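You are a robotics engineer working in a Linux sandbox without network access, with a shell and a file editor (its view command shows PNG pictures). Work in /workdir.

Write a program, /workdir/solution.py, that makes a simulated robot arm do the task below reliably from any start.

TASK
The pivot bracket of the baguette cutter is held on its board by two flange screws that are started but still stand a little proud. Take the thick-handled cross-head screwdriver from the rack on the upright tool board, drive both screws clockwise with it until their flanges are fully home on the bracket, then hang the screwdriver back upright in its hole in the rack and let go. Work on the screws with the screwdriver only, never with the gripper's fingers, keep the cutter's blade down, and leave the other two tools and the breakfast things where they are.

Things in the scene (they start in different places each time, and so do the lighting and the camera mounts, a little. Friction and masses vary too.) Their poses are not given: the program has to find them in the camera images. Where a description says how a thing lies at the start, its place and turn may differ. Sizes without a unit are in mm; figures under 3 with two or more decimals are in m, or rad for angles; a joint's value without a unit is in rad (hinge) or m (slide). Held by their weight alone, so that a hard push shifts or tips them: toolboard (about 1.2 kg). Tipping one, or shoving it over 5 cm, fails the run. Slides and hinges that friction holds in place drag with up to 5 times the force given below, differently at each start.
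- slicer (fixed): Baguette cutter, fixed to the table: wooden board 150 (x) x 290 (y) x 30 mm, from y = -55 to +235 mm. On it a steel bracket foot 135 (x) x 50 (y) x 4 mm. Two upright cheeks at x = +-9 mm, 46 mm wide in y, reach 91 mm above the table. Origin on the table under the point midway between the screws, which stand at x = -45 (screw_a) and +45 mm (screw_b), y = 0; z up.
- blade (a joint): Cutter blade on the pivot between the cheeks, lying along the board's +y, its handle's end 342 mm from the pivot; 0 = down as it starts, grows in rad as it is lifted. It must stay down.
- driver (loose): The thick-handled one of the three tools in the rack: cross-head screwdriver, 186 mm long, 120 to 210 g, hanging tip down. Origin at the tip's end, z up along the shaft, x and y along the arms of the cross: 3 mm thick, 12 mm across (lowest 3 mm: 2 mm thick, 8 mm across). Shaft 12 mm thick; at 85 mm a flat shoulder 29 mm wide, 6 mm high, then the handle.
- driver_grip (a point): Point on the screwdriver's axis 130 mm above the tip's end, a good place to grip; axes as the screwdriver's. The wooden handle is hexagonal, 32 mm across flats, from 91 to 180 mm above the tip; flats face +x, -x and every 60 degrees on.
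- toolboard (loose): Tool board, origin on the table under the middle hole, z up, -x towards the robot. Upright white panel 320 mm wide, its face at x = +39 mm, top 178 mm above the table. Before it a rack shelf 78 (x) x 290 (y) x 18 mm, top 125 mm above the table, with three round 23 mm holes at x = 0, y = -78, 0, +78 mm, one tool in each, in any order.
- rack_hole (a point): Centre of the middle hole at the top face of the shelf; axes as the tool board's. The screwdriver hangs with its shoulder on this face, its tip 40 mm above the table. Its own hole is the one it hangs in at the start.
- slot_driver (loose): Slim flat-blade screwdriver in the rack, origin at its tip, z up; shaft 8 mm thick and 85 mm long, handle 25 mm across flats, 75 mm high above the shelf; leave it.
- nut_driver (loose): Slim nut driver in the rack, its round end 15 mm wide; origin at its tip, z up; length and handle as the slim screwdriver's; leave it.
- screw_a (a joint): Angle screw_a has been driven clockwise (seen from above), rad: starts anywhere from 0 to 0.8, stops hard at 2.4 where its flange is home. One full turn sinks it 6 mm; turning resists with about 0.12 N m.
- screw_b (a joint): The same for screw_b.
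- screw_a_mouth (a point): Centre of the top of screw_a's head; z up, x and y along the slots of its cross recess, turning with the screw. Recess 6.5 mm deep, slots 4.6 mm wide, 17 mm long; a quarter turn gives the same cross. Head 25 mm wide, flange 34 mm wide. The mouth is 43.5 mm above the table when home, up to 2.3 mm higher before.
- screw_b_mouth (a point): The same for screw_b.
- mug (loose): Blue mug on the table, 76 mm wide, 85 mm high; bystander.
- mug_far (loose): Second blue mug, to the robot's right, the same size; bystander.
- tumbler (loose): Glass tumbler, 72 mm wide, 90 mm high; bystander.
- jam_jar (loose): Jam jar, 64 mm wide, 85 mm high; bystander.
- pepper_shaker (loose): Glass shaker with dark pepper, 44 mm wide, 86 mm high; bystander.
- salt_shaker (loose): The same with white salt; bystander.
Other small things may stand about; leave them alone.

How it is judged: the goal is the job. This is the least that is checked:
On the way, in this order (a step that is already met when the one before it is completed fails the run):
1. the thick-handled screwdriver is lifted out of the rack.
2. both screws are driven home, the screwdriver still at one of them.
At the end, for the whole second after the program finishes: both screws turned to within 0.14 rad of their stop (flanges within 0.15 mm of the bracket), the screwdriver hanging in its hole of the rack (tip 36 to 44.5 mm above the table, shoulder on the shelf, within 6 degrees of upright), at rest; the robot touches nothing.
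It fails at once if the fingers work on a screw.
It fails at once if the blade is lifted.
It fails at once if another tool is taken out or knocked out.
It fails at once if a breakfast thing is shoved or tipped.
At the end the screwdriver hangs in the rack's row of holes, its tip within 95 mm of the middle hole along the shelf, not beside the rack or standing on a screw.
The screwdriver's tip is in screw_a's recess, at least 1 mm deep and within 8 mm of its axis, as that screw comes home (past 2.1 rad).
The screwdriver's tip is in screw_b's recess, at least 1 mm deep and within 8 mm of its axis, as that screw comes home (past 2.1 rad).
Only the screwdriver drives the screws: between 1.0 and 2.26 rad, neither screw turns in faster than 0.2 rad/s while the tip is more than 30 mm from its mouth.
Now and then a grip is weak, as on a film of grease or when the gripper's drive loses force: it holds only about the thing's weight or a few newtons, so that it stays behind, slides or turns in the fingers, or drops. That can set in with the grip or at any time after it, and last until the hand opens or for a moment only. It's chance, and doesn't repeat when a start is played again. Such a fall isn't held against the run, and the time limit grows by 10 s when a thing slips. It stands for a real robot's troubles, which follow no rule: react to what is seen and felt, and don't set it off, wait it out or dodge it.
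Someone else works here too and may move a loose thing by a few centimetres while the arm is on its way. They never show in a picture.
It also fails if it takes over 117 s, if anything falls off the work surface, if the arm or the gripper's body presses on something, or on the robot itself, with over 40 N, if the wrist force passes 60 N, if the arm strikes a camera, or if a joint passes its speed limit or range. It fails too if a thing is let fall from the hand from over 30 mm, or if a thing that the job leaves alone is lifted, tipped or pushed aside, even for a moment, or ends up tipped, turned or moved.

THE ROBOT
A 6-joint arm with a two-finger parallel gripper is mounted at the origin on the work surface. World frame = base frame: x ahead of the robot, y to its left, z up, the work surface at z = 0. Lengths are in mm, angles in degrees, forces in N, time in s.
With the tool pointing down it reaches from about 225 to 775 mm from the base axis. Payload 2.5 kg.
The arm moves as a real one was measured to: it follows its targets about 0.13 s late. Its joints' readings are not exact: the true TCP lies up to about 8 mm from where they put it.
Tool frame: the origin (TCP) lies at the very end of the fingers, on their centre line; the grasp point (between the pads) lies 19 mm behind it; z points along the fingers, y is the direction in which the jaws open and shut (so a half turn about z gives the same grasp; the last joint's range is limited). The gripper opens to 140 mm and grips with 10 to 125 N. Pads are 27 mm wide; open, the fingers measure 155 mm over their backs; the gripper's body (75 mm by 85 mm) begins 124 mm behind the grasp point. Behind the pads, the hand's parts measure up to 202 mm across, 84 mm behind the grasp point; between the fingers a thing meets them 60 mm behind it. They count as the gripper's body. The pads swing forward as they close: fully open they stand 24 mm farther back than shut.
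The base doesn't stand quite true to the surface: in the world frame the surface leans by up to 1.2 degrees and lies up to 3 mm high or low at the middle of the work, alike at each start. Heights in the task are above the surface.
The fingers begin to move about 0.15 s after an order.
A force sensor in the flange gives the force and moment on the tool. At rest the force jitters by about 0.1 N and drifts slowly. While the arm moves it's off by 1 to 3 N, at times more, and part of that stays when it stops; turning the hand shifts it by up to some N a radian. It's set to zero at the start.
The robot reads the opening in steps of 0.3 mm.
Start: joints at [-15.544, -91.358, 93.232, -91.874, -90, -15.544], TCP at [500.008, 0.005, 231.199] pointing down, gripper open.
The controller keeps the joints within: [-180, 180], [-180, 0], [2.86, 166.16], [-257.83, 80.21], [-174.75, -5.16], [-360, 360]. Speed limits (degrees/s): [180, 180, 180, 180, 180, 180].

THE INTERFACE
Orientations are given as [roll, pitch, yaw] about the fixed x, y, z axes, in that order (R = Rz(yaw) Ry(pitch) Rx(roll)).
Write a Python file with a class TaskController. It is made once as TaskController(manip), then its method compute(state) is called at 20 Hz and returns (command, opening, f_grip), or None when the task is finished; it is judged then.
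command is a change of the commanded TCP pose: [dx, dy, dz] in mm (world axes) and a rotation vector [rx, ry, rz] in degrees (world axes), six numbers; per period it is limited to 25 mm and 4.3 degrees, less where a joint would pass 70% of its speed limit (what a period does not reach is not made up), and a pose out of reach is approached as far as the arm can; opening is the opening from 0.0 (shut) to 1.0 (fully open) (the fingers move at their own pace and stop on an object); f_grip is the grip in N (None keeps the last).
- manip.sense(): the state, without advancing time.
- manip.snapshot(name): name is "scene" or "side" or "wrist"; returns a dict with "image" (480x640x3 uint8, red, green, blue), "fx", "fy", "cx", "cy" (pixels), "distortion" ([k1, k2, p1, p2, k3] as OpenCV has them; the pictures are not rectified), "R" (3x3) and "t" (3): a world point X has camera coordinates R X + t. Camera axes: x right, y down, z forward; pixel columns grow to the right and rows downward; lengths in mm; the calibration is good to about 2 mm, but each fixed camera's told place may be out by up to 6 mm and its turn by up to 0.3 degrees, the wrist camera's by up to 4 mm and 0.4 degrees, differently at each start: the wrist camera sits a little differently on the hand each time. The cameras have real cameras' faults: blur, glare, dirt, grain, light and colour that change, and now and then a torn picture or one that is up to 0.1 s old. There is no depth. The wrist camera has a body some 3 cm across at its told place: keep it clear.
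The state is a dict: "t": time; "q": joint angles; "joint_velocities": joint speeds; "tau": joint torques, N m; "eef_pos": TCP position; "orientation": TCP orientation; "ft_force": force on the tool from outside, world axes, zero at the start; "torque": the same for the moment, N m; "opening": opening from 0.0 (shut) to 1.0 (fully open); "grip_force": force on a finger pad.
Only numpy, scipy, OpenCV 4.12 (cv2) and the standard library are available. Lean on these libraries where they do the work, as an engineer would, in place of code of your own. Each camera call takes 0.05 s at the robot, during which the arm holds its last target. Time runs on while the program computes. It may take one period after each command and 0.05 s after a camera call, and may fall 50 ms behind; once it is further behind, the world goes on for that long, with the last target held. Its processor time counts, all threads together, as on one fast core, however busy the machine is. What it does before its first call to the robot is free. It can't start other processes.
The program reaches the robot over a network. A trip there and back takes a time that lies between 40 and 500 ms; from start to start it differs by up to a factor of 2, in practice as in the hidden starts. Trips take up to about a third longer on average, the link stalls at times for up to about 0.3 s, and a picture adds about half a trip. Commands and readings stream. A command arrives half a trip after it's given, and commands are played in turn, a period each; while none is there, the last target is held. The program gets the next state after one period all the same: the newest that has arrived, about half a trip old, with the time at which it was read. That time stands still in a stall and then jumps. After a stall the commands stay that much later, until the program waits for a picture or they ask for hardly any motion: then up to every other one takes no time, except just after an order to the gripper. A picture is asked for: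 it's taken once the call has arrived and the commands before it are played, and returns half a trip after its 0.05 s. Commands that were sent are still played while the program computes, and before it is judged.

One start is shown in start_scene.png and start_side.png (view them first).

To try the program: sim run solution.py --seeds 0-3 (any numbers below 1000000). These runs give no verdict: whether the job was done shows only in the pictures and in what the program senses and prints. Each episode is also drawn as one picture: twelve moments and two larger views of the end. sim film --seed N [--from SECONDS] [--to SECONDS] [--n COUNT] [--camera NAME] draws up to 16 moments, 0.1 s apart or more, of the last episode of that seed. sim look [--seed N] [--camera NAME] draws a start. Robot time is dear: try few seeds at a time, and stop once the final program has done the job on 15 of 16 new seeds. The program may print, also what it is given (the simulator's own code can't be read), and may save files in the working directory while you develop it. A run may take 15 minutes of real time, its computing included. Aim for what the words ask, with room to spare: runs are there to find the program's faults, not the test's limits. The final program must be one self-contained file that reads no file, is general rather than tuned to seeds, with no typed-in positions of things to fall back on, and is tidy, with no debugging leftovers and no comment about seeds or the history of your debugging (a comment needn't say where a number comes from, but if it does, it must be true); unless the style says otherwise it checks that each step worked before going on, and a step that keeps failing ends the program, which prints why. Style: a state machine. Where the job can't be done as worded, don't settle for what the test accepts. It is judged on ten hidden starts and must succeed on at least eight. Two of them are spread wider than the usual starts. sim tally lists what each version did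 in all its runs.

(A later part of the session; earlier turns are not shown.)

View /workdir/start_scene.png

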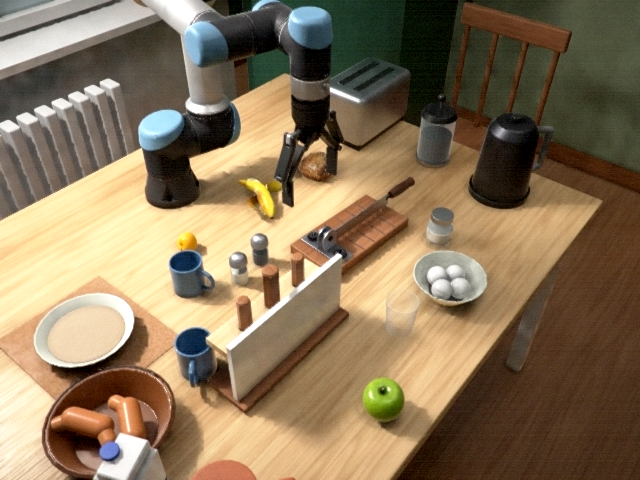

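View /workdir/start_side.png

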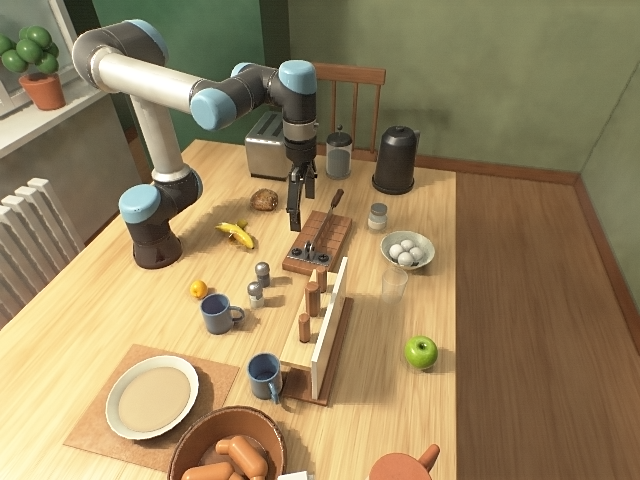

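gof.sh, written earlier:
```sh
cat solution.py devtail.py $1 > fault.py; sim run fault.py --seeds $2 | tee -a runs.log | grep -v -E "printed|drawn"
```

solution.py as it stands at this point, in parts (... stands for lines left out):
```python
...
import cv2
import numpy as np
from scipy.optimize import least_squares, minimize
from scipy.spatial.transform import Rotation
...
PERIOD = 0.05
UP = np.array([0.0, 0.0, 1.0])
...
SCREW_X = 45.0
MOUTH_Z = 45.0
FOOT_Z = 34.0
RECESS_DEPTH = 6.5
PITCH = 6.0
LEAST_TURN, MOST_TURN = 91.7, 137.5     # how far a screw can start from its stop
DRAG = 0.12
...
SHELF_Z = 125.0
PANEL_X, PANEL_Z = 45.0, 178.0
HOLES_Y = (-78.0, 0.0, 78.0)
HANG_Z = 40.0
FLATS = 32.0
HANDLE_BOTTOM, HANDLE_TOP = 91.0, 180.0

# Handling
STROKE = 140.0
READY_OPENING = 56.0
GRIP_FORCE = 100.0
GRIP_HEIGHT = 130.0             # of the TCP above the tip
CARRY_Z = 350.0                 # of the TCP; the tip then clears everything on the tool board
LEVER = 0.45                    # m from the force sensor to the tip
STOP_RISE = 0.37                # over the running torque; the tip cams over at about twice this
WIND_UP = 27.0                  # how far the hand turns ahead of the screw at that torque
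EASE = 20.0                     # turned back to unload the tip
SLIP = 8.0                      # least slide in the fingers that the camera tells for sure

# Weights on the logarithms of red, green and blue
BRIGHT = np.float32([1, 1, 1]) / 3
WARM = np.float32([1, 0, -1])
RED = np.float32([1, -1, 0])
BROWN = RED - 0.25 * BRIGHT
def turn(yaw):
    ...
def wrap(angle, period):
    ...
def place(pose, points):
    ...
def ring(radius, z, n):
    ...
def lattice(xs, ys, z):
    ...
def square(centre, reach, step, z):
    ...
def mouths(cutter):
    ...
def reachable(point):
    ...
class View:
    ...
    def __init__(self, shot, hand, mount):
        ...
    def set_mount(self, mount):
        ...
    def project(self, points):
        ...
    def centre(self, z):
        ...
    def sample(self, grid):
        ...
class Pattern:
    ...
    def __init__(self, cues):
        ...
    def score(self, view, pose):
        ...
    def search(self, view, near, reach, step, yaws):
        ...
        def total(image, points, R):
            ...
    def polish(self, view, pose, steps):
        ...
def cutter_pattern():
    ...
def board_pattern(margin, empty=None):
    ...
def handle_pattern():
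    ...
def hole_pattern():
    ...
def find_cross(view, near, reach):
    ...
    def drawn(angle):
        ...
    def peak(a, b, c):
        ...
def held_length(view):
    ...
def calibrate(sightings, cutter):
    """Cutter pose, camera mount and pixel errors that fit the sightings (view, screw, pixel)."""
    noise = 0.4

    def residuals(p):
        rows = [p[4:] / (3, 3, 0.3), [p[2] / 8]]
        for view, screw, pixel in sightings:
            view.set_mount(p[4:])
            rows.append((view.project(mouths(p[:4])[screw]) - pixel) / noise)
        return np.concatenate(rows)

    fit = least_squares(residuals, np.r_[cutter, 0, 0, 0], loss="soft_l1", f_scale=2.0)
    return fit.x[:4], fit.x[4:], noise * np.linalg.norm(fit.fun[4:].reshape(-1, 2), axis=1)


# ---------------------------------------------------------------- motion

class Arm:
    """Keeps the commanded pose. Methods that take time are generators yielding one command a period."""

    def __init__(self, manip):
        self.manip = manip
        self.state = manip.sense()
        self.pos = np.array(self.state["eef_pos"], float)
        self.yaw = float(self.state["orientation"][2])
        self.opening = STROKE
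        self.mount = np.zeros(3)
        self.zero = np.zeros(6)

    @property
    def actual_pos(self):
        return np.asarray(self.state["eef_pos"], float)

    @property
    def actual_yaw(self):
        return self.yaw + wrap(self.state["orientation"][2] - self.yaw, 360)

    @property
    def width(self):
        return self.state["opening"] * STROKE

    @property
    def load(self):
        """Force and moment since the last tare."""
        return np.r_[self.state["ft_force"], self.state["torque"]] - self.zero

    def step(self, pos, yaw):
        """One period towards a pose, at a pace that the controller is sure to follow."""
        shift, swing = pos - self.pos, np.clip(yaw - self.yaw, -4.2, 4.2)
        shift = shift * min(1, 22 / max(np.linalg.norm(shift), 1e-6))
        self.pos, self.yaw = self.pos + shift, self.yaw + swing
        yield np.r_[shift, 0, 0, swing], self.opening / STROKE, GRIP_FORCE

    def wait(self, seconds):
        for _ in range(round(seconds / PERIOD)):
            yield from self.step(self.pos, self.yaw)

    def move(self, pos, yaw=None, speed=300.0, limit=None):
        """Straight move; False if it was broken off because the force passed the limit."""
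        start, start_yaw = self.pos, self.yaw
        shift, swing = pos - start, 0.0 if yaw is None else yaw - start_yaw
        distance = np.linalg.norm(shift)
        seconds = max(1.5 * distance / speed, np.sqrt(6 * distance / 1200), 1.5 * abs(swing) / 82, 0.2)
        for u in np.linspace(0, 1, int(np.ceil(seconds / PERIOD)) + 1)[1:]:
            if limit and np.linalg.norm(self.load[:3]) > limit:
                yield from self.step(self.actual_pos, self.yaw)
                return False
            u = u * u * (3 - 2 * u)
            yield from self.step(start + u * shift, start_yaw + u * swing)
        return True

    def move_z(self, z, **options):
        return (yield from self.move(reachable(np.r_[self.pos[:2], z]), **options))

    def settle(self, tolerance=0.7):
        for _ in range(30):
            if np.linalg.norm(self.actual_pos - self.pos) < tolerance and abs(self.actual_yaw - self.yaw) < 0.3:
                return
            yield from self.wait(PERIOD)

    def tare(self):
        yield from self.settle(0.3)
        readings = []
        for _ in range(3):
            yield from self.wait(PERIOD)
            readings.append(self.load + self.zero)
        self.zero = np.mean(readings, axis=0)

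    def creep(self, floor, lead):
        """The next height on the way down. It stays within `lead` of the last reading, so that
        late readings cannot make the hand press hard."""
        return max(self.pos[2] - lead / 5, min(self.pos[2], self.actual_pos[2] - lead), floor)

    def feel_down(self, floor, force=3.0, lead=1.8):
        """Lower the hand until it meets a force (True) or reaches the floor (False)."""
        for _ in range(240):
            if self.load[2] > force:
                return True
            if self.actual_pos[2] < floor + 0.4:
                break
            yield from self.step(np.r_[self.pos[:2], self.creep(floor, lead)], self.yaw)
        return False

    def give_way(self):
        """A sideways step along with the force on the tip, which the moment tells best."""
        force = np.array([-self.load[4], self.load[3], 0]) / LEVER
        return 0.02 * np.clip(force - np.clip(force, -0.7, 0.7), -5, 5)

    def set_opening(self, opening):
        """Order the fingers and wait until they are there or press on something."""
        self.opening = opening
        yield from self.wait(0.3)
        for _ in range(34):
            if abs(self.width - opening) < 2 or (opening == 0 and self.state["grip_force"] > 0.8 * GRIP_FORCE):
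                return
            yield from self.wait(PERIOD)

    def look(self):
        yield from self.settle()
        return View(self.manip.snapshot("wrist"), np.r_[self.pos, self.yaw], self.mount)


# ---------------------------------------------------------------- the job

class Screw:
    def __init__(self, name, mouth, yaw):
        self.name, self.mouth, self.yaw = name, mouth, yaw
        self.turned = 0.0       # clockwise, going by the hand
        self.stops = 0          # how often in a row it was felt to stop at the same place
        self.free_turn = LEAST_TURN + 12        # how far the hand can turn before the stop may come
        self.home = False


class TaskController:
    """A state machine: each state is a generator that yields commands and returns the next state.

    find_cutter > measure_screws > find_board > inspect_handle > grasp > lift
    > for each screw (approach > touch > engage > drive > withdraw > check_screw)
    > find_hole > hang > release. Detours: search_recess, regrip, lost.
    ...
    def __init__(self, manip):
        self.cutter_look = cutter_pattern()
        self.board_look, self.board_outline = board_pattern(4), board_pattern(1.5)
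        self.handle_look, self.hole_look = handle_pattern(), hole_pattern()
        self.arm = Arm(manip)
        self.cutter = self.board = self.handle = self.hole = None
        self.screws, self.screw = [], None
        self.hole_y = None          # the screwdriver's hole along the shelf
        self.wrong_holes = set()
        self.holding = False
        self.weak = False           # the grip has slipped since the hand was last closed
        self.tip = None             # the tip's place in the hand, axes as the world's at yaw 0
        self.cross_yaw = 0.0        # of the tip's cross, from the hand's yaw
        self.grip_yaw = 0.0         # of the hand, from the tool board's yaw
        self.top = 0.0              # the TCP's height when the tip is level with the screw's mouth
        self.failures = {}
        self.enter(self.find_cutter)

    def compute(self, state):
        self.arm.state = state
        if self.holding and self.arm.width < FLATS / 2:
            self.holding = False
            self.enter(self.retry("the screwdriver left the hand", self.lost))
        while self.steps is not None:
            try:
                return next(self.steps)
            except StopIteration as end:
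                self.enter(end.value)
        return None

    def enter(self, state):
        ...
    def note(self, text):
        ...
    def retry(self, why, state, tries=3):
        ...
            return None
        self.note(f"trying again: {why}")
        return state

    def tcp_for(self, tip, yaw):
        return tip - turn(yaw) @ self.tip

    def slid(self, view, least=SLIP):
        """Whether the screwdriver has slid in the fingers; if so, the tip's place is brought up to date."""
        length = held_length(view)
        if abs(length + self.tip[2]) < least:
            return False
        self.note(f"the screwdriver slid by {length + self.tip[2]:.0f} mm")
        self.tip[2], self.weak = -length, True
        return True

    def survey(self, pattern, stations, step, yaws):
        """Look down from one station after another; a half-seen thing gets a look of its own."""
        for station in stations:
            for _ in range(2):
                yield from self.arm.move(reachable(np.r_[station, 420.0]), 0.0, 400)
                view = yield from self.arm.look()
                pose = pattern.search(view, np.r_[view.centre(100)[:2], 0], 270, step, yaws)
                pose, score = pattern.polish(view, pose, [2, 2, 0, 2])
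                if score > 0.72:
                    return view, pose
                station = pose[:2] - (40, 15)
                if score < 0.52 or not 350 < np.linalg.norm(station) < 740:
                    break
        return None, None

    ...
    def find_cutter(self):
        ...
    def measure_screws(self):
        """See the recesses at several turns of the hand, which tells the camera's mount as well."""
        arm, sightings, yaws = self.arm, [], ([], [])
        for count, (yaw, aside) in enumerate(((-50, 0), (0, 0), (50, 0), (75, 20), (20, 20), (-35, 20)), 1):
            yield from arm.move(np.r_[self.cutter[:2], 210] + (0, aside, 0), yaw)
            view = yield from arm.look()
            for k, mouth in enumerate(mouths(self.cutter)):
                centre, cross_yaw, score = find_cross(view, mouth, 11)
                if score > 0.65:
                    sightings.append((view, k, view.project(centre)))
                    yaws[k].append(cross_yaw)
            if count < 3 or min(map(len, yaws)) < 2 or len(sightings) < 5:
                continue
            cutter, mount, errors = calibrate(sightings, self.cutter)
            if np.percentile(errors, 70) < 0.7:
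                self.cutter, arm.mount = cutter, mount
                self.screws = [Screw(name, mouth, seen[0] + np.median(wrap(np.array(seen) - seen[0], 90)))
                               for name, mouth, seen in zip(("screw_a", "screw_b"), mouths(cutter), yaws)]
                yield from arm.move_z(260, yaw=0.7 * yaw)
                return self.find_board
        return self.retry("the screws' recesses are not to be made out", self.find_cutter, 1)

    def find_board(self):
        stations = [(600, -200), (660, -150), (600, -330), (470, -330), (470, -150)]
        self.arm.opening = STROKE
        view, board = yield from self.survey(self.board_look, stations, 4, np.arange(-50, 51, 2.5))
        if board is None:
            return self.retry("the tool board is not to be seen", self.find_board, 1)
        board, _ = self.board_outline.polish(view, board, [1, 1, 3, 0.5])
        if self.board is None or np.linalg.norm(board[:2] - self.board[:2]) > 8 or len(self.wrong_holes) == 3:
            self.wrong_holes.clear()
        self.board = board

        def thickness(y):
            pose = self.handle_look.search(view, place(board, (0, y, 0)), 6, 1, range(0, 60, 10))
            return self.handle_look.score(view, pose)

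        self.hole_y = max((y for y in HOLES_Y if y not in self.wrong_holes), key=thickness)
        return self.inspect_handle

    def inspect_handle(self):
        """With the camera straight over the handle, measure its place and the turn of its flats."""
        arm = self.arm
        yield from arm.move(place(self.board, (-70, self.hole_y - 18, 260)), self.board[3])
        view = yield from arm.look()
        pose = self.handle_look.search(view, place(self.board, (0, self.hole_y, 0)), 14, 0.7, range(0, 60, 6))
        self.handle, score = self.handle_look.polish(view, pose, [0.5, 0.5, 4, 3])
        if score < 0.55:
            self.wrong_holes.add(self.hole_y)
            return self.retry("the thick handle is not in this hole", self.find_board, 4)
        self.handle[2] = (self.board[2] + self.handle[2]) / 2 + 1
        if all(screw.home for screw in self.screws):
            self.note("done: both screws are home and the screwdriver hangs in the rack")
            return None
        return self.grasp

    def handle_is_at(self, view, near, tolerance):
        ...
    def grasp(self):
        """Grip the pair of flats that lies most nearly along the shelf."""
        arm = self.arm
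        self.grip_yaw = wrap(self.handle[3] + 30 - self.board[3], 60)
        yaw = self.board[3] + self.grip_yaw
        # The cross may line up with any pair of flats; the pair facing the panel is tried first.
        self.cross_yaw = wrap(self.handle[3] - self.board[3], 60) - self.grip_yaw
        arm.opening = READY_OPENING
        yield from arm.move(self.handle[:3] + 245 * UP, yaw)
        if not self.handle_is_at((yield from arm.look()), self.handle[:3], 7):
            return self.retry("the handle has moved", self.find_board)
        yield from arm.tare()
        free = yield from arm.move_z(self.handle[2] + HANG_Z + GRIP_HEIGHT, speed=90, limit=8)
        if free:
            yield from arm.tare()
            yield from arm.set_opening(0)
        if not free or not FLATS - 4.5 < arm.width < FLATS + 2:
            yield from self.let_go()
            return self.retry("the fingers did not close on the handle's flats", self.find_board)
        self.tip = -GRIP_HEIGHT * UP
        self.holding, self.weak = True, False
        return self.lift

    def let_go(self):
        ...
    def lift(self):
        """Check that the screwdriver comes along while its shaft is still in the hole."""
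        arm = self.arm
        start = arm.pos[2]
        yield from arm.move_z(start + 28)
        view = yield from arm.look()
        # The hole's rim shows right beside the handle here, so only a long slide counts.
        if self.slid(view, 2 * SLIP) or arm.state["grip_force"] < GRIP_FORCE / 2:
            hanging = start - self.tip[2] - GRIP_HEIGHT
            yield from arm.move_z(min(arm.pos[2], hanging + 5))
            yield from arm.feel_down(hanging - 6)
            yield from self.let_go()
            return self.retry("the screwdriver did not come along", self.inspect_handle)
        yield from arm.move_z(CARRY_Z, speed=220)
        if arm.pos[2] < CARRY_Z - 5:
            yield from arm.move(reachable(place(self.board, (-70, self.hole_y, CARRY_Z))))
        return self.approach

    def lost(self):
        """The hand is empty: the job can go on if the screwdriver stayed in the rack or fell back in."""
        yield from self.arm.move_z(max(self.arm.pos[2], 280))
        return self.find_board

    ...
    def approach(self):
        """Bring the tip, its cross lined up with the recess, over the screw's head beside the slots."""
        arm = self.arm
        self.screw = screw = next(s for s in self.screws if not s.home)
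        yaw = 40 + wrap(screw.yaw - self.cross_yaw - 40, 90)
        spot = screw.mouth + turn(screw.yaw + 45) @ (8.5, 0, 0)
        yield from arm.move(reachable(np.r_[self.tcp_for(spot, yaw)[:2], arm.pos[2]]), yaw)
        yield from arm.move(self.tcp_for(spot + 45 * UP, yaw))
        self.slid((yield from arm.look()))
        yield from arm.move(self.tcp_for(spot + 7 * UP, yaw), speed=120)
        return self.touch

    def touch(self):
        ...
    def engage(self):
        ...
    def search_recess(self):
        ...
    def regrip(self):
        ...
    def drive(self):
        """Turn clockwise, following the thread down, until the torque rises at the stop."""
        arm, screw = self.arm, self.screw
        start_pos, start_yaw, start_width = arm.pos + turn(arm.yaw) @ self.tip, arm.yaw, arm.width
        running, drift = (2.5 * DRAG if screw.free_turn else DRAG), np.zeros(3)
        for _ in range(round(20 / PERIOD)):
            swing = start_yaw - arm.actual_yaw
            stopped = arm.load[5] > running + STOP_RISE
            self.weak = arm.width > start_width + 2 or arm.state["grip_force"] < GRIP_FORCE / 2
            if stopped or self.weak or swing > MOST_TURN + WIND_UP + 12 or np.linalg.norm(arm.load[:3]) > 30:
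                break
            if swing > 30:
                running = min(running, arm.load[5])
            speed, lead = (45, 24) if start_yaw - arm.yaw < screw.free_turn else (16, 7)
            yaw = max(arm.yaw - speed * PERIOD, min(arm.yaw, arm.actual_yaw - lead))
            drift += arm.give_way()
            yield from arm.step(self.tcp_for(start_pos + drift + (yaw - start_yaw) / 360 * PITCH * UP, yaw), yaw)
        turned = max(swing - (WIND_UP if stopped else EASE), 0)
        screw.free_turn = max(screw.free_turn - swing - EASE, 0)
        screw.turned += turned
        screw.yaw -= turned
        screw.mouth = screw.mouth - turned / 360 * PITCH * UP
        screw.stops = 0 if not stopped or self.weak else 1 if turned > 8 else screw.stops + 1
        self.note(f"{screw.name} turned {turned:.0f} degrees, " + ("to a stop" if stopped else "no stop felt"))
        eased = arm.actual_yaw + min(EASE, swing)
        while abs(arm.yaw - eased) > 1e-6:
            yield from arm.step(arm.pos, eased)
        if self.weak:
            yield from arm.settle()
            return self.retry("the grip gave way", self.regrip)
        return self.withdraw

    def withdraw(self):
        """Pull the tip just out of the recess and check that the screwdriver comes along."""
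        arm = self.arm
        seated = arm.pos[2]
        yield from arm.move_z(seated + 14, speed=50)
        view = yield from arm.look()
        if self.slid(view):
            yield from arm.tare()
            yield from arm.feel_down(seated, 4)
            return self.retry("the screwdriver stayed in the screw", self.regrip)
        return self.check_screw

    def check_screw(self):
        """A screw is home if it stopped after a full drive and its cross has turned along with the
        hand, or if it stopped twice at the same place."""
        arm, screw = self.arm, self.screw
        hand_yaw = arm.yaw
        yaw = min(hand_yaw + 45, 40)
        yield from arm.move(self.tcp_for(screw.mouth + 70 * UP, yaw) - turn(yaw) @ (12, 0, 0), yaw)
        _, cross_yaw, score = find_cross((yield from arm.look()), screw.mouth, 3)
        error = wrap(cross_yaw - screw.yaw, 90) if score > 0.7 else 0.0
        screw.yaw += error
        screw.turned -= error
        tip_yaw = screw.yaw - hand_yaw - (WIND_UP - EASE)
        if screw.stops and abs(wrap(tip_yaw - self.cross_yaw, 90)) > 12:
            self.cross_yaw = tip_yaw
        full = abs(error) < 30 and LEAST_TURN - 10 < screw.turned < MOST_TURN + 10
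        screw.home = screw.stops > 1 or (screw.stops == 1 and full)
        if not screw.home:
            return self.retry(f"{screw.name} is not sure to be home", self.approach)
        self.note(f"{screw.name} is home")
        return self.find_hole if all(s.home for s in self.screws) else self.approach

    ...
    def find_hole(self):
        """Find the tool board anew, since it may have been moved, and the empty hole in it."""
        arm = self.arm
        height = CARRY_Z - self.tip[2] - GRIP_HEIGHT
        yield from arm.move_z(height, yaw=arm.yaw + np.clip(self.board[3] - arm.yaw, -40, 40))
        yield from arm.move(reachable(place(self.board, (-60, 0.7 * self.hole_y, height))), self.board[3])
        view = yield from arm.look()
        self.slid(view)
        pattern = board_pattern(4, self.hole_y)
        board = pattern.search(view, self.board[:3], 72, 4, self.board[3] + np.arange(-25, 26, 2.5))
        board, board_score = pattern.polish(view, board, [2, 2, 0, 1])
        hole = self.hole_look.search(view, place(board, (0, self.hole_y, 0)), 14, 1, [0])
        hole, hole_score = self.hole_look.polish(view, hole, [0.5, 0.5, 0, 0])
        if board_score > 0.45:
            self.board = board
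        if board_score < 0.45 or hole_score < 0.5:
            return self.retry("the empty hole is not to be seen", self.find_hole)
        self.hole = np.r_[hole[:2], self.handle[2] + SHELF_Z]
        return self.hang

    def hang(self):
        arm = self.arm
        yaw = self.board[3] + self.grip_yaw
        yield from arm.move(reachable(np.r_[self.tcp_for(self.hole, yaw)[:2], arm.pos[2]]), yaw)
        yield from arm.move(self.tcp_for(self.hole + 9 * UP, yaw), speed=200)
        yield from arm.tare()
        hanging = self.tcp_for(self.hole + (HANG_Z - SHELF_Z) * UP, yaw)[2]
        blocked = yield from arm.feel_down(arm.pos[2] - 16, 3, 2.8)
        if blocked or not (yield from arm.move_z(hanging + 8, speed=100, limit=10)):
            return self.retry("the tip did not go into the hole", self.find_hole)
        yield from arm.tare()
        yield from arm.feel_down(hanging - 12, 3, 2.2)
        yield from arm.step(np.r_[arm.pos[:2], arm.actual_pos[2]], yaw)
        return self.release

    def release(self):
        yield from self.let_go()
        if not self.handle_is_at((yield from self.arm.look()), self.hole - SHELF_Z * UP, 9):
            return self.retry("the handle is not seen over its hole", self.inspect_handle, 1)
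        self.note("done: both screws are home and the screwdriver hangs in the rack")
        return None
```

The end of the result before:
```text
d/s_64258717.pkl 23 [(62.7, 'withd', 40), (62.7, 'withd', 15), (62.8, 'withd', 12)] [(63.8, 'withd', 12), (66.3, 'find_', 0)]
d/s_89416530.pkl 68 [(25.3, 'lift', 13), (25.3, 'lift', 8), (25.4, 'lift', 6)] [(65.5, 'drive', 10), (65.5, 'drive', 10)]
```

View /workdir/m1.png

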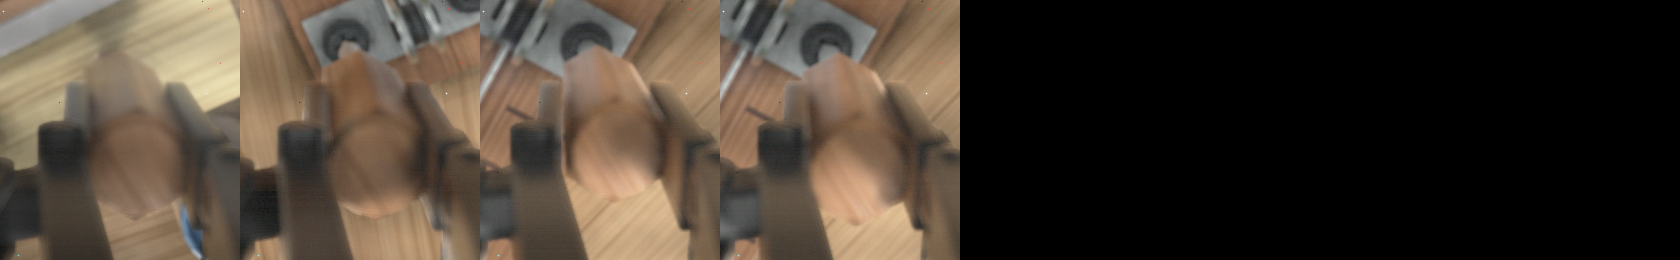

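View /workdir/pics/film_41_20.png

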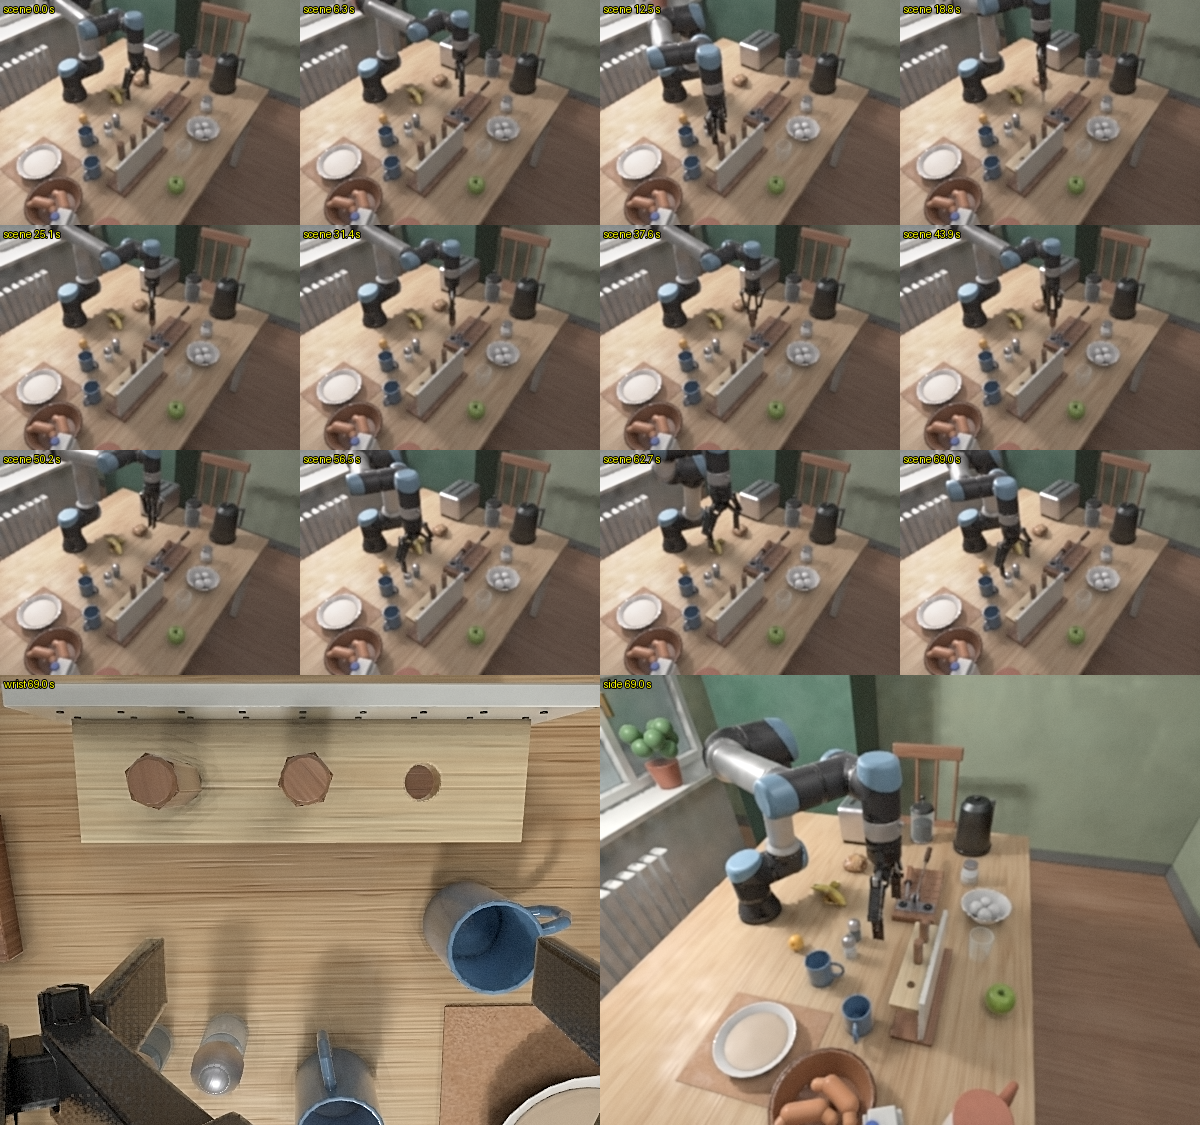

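```bash
cd /workdir; python3 - <<'E'
s=open('solution.py').read()
def rep(a,b):
    global s
    assert s.count(a)==1,a
    s=s.replace(a,b)
def between(a,b,new):
    global s
    i=s.index(a); j=s.index(b,i); s=s[:i]+new+s[j:]
rep("SLIP = 8.0 ","SLIP = 10.0")
rep("LEVER = 0.45 ","TOUCH = 2.2                     # force that tells a contact\nLEVER = 0.45 ")
rep('''        self.zero = np.zeros(6)

''','''        self.zero = np.zeros(6)
        self.gentle = False

''')
rep('''    @property
    def load(self):''','''    @property
    def firm(self):
        return self.state["grip_force"] > GRIP_FORCE / 2

    @property
    def load(self):''')
rep('''        seconds = max(1.5 * distance / speed, np.sqrt(6 * distance / 1200), 1.5''','''        acceleration = 450 if self.gentle else 1200
        seconds = max(1.5 * distance / speed, np.sqrt(6 * distance / acceleration), 1.5''')
rep("def feel_down(self, floor, force=3.0, lead=1.8)","def feel_down(self, floor, force=TOUCH, lead=1.8)")
rep('''(opening == 0 and self.state["grip_force"] > 0.8 * GRIP_FORCE)''','''(opening == 0 and self.firm)''')
rep('''        self.holding = False
        self.weak = False           # the grip has slipped since the hand was last closed
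''','''        self.taken = False          # the screwdriver has been gripped, so its hole is certain
        self.holding = False
        self.slipped = False        # since the hand was last closed
        self.length_error = 0.0     # of held_length, for a screwdriver that leans in the hand
''')
rep('''            self.enter(self.retry("the screwdriver left the hand", self.lost))
''','''            self.enter(self.retry("the screwdriver left the hand", self.lost))
        self.arm.gentle = self.holding and self.weak
''')
between("    def slid(self","    def survey",'''    @property
    def weak(self):
        return self.slipped or not self.arm.firm

    @property
    def screws_left(self):
        return [screw for screw in self.screws if not screw.home]

    def check_slide(self, view, least=SLIP):
        """How far the screwdriver seems to have slid down in the fingers; from `least` on it is a slip."""
        slide = held_length(view) - self.length_error + self.tip[2]
        if slide >= least:
            self.note(f"the screwdriver slid by {slide:.0f} mm")
            self.tip[2] -= slide
            self.slipped = True
        return slide

''')
rep('''        self.hole_y = max((y for y in HOLES_Y if y not in self.wrong_holes), key=thickness)
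''','''        if not self.taken:
            self.hole_y = max((y for y in HOLES_Y if y not in self.wrong_holes), key=thickness)
''')
rep('''        if score < 0.55:
''','''        if score < 0.55 and self.taken:
            return self.retry("the screwdriver is not in its hole", self.find_board, 1)
        if score < 0.55:
''')
rep('''        if all(screw.home for screw in self.screws):
            self.note("done: both screws are home and the screwdriver hangs in the rack")
            return None
        return self.grasp
''','''        return self.grasp if self.screws_left else self.finish
''')
rep('''        self.tip = -GRIP_HEIGHT * UP
        self.holding, self.weak = True, False
''','''        self.tip, self.length_error = -GRIP_HEIGHT * UP, 0.0
        self.hole = self.handle[:3] + SHELF_Z * UP
        self.taken, self.holding, self.slipped = True, True, False
''')
between("        view = yield from arm.look()\n        # The hole's rim","    def lost",'''        # The hole's rim shows right beside the handle here, so only a long slide counts.
        self.check_slide((yield from arm.look()), 1.6 * SLIP)
        if self.weak:
            hanging = start - self.tip[2] - GRIP_HEIGHT
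            yield from arm.move_z(min(arm.pos[2], hanging + 5))
            yield from arm.tare()
            yield from arm.feel_down(hanging - 4)
            yield from self.let_go()
            return self.retry("the screwdriver did not come along", self.inspect_handle)
        yield from arm.move_z(CARRY_Z, speed=220)
        if self.weak:
            return self.retry("the grip is weak over the rack", self.hang)
        if arm.pos[2] < CARRY_Z - 5:
            yield from arm.move(reachable(place(self.board, (-70, self.hole_y, CARRY_Z))))
        return self.approach

''')
rep("next(s for s in self.screws if not s.home)","self.screws_left[0]")
between("        self.slid((yield from arm.look()))\n        yield from arm.move(self.tcp_for(spot + 7","    def drive",'''        slide = self.check_slide((yield from arm.look()))
        if self.weak:
            return self.retry("the grip is too weak for the work", self.find_hole)
        yield from arm.move(self.tcp_for(spot + (7 + max(slide, 0)) * UP, yaw), speed=120)
        return self.touch

    def touch(self):
        """Feel the height of the head, from which the depth in the recess is counted."""
        arm, screw = self.arm, self.screw
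        yield from arm.tare()
        if not (yield from arm.feel_down(screw.mouth[2] - self.tip[2] - 11)):
            return self.retry("the tip did not meet the screw's head", self.find_hole, 2)
        self.top = arm.actual_pos[2] + 0.15
        self.tip[2] = screw.mouth[2] - self.top
        yield from arm.move_z(self.top + 1.5)
        yield from arm.move(self.tcp_for(screw.mouth + UP, arm.yaw))
        return self.engage

    def engage(self):
        arm = self.arm
        yield from arm.tare()
        yield from arm.feel_down(self.top - RECESS_DEPTH + 0.4, 6)
        return self.drive if self.top - arm.actual_pos[2] > 5 else self.search_recess

    def search_recess(self):
        """Press lightly. On top of the head, spiral outwards; once the tip has caught in the mouth,
        follow the sideways force, and rock the hand ever further while the tip is stuck."""
        arm, screw = self.arm, self.screw
        centre, floor = arm.pos.copy(), self.top - RECESS_DEPTH + 0.4
        swings = [arm.yaw + swing for swing in (-12, 12, -38, 38, -50, 0)]
        waited, caught, stuck = 0.0, False, False
        screw.free_turn = max(screw.free_turn - 45, 0)
        for _ in range(round(14 / PERIOD)):
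            depth, pos, yaw = self.top - arm.actual_pos[2], arm.pos + arm.give_way(), arm.yaw
            if not arm.firm:
                break
            if depth > 5.4 and np.linalg.norm(arm.give_way()) < 0.02:
                self.tip[:2] = (turn(-arm.yaw) @ (screw.mouth - arm.pos))[:2]
                return self.drive
            waited += PERIOD
            if depth > 2:
                if not caught:
                    pos = arm.actual_pos
                if arm.load[2] > 4 and waited > 0.8:
                    yaw += np.clip(swings[0] - yaw, -1.5, 1.5)
                    if abs(yaw - swings[0]) < 0.1:
                        swings = swings[1:] + swings[:1]
                    stuck = True
                elif stuck:
                    yaw, stuck = yaw + np.clip(arm.actual_yaw - yaw, -4, 4), abs(arm.actual_yaw - yaw) > 4
            elif waited > 0.8:
                aim = centre + turn(140 * waited) @ (min(1.8 + 0.4 * waited, 5.5), 0, 0)
                pos = arm.pos + np.clip(aim - arm.pos, -0.6, 0.6)
            caught = depth > 2
            z = arm.pos[2] + 0.02 if arm.load[2] > 10 else arm.creep(floor, 1.0)
            yield from arm.step(np.r_[pos[:2], z], yaw)
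        yield from arm.move_z(self.top + 10)
        return self.retry("the tip does not find the recess", self.check_screw, 2)

    def regrip(self):
        """Stand the screwdriver in the recess and grip it anew, quickly, before it can topple."""
        arm, screw = self.arm, self.screw
        yield from arm.feel_down(arm.pos[2] - 1.5, 3, 1.0)
        yield from arm.step(np.r_[arm.pos[:2], arm.actual_pos[2]], arm.yaw)
        arm.opening = FLATS + 7
        if self.tip[2] < -GRIP_HEIGHT - SLIP:
            yield from arm.wait(0.2)
            yield from arm.move_z(screw.mouth[2] - RECESS_DEPTH + GRIP_HEIGHT)
        else:
            yield from arm.wait(0.2)
        self.slipped = False
        yield from arm.set_opening(0)
        yield from arm.move_z(arm.pos[2] + 0.4)
        self.tip[2] = screw.mouth[2] - RECESS_DEPTH + 0.4 - arm.pos[2]
        self.length_error = held_length((yield from arm.look())) + self.tip[2]
        if not arm.firm:
            return self.retry("the new grip is weak", self.regrip, 2)
        return self.withdraw if screw.stops else self.drive

''')
rep('''            self.weak = arm.width > start_width + 2 or arm.state["grip_force"] < GRIP_FORCE / 2
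            if stopped or self.weak or swing''','''            gave_way = not arm.firm or arm.width > start_width + 2
            if stopped or gave_way or swing''')
rep("0 if not stopped or self.weak else","0 if not stopped else")
between("        if self.weak:\n            yield from arm.settle()","    def check_screw",'''        if gave_way and not stopped:
            yield from arm.settle(1.5)
            return self.retry("the grip gave way", self.drive if arm.firm and arm.width < FLATS else self.regrip)
        return self.withdraw

    def withdraw(self):
        """Pull the tip a little out of the recess and check that the screwdriver comes along."""
        arm = self.arm
        if not arm.firm:
            return self.retry("the grip is too weak to lift the screwdriver", self.regrip)
        seated = arm.pos[2]
        yield from arm.move_z(seated + 19, speed=60)
        slide = self.check_slide((yield from arm.look()))
        if slide >= SLIP:
            yield from arm.tare()
            yield from arm.feel_down(seated, 6, 2.2)
            self.tip[2] = self.screw.mouth[2] - RECESS_DEPTH - arm.actual_pos[2]
            return self.retry("the screwdriver stayed in the screw", self.regrip)
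        return self.check_screw

''')
rep("return self.find_hole if all(s.home for s in self.screws) else self.approach","return self.approach if self.screws_left else self.find_hole")
rep("        self.slid(view)\n","        self.check_slide(view)\n")
rep("arm.feel_down(arm.pos[2] - 16, 3, 2.8)","arm.feel_down(arm.pos[2] - 16, 3, 2.6)")
rep("arm.feel_down(hanging - 12, 3, 2.2)","arm.feel_down(hanging - 12, TOUCH, 2.2)")
i=s.index("    def release(self):")
s=s[:i]+'''    def release(self):
        yield from self.let_go()
        if self.screws_left:
            return self.inspect_handle
        if not self.handle_is_at((yield from self.arm.look()), self.hole - SHELF_Z * UP, 9):
            return self.retry("the handle is not seen over its hole", self.inspect_handle, 1)
        return self.finish

    def finish(self):
        yield from self.arm.wait(0.2)
        self.note("done: both screws are home and the screwdriver hangs in the rack")
        return None
'''
rep('''        if self.tip[2] < -GRIP_HEIGHT - SLIP:
            yield from arm.wait(0.2)
            yield from arm.move_z(screw.mouth[2] - RECESS_DEPTH + GRIP_HEIGHT)
        else:
            yield from arm.wait(0.2)
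        self.slipped = False
''','''        yield from arm.wait(0.2)
        self.slipped = False
''')
rep("    > find_hole > hang > release. Detours: search_recess, regrip, lost.","""    > find_hole > hang > release > finish.
    Detours: search_recess if the tip misses; regrip if the grip fails with the tip in a screw; back to
    the rack for a new grip if it fails elsewhere; lost if the hand is suddenly empty.""")
open('solution.py','w').write(s)
E
cat > f1.py <<'E'
    # faults: wrong cross; 3 mm offset for screw b; momentary loose grip in withdrawal
    def lift(s):
        s.cross_yaw+=30
        return (yield from super().lift())
    def approach(s):
        if s.screws[0].home and not hasattr(s,'f2'): s.f2=1; s.tip[:2]+=(2.4,-2.0)
        return (yield from super().approach())
    def withdraw(s):
        if not hasattr(s,'f1'):
            s.f1=1; yield from s.arm.wait(.4); return s.regrip
        return (yield from super().withdraw())
E
cat > f2.py <<'E'
    # faults: slide seen in approach to screw b (rack detour); board belief shifted; 3 mm offset
    def lift(s):
        if not hasattr(s,'f3'): s.f3=1; s.tip[:2]=(-2.0,2.4)
        return (yield from super().lift())
    def approach(s):
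        if s.screws[0].home and not hasattr(s,'f2'): s.f2=1; s.slipped=True
        return (yield from super().approach())
    def find_hole(s):
        s.board[:2]+=(25,-25); s.board[3]+=8
        return (yield from super().find_hole())
E
bash gof.sh f1.py 19,21; bash gof.sh f2.py 20,22
```

```text
seed 19: ran (89.98 s, 0.05 s of it while the program computed)
  peaks (forces smoothed over 0.04 s; joint_speed as a share of its limit): {'wrist_N': 16.9, 'joint_speed': 0.45}
    | find_cutter@0 p0.86 | measure_screws@2 x18/0.88 x40/0.89 x20/0.89 x40/0.89 x18/0.91 x40/0.87 | find_board@9 p0.81 p0.75 | inspect_handle@11 p0.78 | grasp@13 | lift@18 L119 | approach@20 L126 | touch@25 | engage@28 T131.9 | search_recess@30 | drive@36 M0.5 <<screw_a turned 113 degrees, to a stop>> | withdraw@44 | regrip@45 L129 | withdraw@46 L125 | check_screw@47 x76/0.91 <<screw_a is home>> rel26 pk0.63 | approach@49 L127 | touch@52 | engage@55 T132.3 | search_recess@56 | drive@62 M0.7 <<screw_b turned 103 degrees, to a stop>> | withdraw@69 L127 | check_screw@70 x26/0.89 <<screw_b is home>> rel76 pk0.67 | find_hole@72 L121 p0.79 p0.71 | hang@77 | release@86 | finish@88 <<done: both screws are home and the screwdriver hangs in the rack>>
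    d/s_64258717.pkl [461.5  138.23   3.66  12.2 ] [ 610.62 -285.67   -0.74    4.74]
seed 21: ran (89.93 s, 0.05 s of it while the program computed)
  peaks (forces smoothed over 0.04 s; joint_speed as a share of its limit): {'wrist_N': 16.1, 'joint_speed': 0.45}
    | find_cutter@0 p0.91 | measure_screws@1 x79/0.91 x13/0.92 x79/0.91 x14/0.89 x79/0.90 x15/0.90 | find_board@9 p0.84 p0.77 | inspect_handle@11 p0.95 | grasp@13 | lift@18 L129 | approach@20 L128 | touch@25 | engage@28 T128.6 | search_recess@30 | drive@37 M0.5 <<screw_a turned 103 degrees, to a stop>> | withdraw@45 | regrip@45 L126 | withdraw@46 L125 | check_screw@48 x60/0.89 <<screw_a is home>> rel28 pk0.70 | approach@50 L124 | touch@53 | engage@56 T128.6 | search_recess@58 | drive@63 M0.8 <<screw_b turned 92 degrees, to a stop>> | withdraw@70 L124 | check_screw@71 x11/0.89 <<screw_b is home>> rel77 pk0.63 | find_hole@73 L126 p0.68 p0.94 | hang@77 | release@86 | finish@88 <<done: both screws are home and the screwdriver hangs in the rack>>
    d/s_90713641.pkl [525.29 170.23   6.33  -2.26] [ 612.95 -276.16   -0.6     1.71]
2 run
seed 20: ran (93.34 s, 0.05 s of it while the program computed)
  peaks (forces smoothed over 0.04 s; joint_speed as a share of its limit): {'wrist_N': 13.66, 'joint_speed': 0.45}
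    | find_cutter@0 p0.91 | measure_screws@1 x4/0.90 x60/0.94 x5/0.86 x59/0.91 x3/0.88 x60/0.93 | find_board@8 p0.92 p0.85 | inspect_handle@9 p0.87 | grasp@11 | lift@15 L131 | approach@17 L131 | touch@21 | engage@24 T130.5 | search_recess@25 | drive@27 M0.6 <<screw_a turned 119 degrees, to a stop>> | withdraw@35 L132 | check_screw@36 x65/0.92 <<screw_a is home>> rel27 pk0.69 | approach@37 L131 <<trying again: the grip is too weak for the work>> | find_hole@39 L134 p0.71 p0.82 | hang@44 | release@52 | inspect_handle@53 p0.86 | grasp@54 | lift@58 L131 | approach@60 L131 | touch@64 | engage@67 T131.2 | drive@69 M0.0 <<screw_b turned 132 degrees, to a stop>> | withdraw@76 L132 | check_screw@77 x16/0.89 <<screw_b is home>> rel76 pk0.56 | find_hole@78 L131 p0.68 p0.83 | hang@82 | release@90 | finish@91 <<done: both screws are home and the screwdriver hangs in the rack>>
    d/s_52300271.pkl [552.32 112.7    6.33   1.94] [ 628.35 -202.79    3.21   -1.26]
seed 22: ran (99.35 s, 0.05 s of it while the program computed)
  peaks (forces smoothed over 0.04 s; joint_speed as a share of its limit): {'wrist_N': 14.98, 'joint_speed': 0.45}
    | find_cutter@0 p0.95 | measure_screws@1 x35/0.88 x60/0.93 x35/0.86 x62/0.90 x35/0.86 x60/0.92 | find_board@8 p0.91 p0.83 | inspect_handle@10 p0.92 | grasp@12 | lift@17 L128 | approach@19 L132 | touch@23 | engage@27 T130.6 | search_recess@28 | drive@32 M0.9 <<screw_a turned 104 degrees, to a stop>> | withdraw@39 L130 | check_screw@40 x10/0.90 <<screw_a is home>> rel28 pk0.60 | approach@41 L129 <<trying again: the grip is too weak for the work>> | find_hole@44 L129 p0.67 p0.85 | hang@48 | release@57 | inspect_handle@59 p0.94 | grasp@60 | lift@64 L127 | approach@67 L129 | touch@71 | engage@74 T130.6 | drive@76 M0.0 <<screw_b turned 96 degrees, to a stop>> | withdraw@81 L130 | check_screw@82 x51/0.91 <<screw_b is home>> rel77 pk0.67 | find_hole@83 L129 p0.67 p0.86 | hang@87 | release@96 | finish@97 <<done: both screws are home and the screwdriver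 hangs in the rack>>
    d/s_31279328.pkl [530.87 153.73   3.25  37.79] [ 568.91 -161.9    -0.22    0.7 ]
2 run
```

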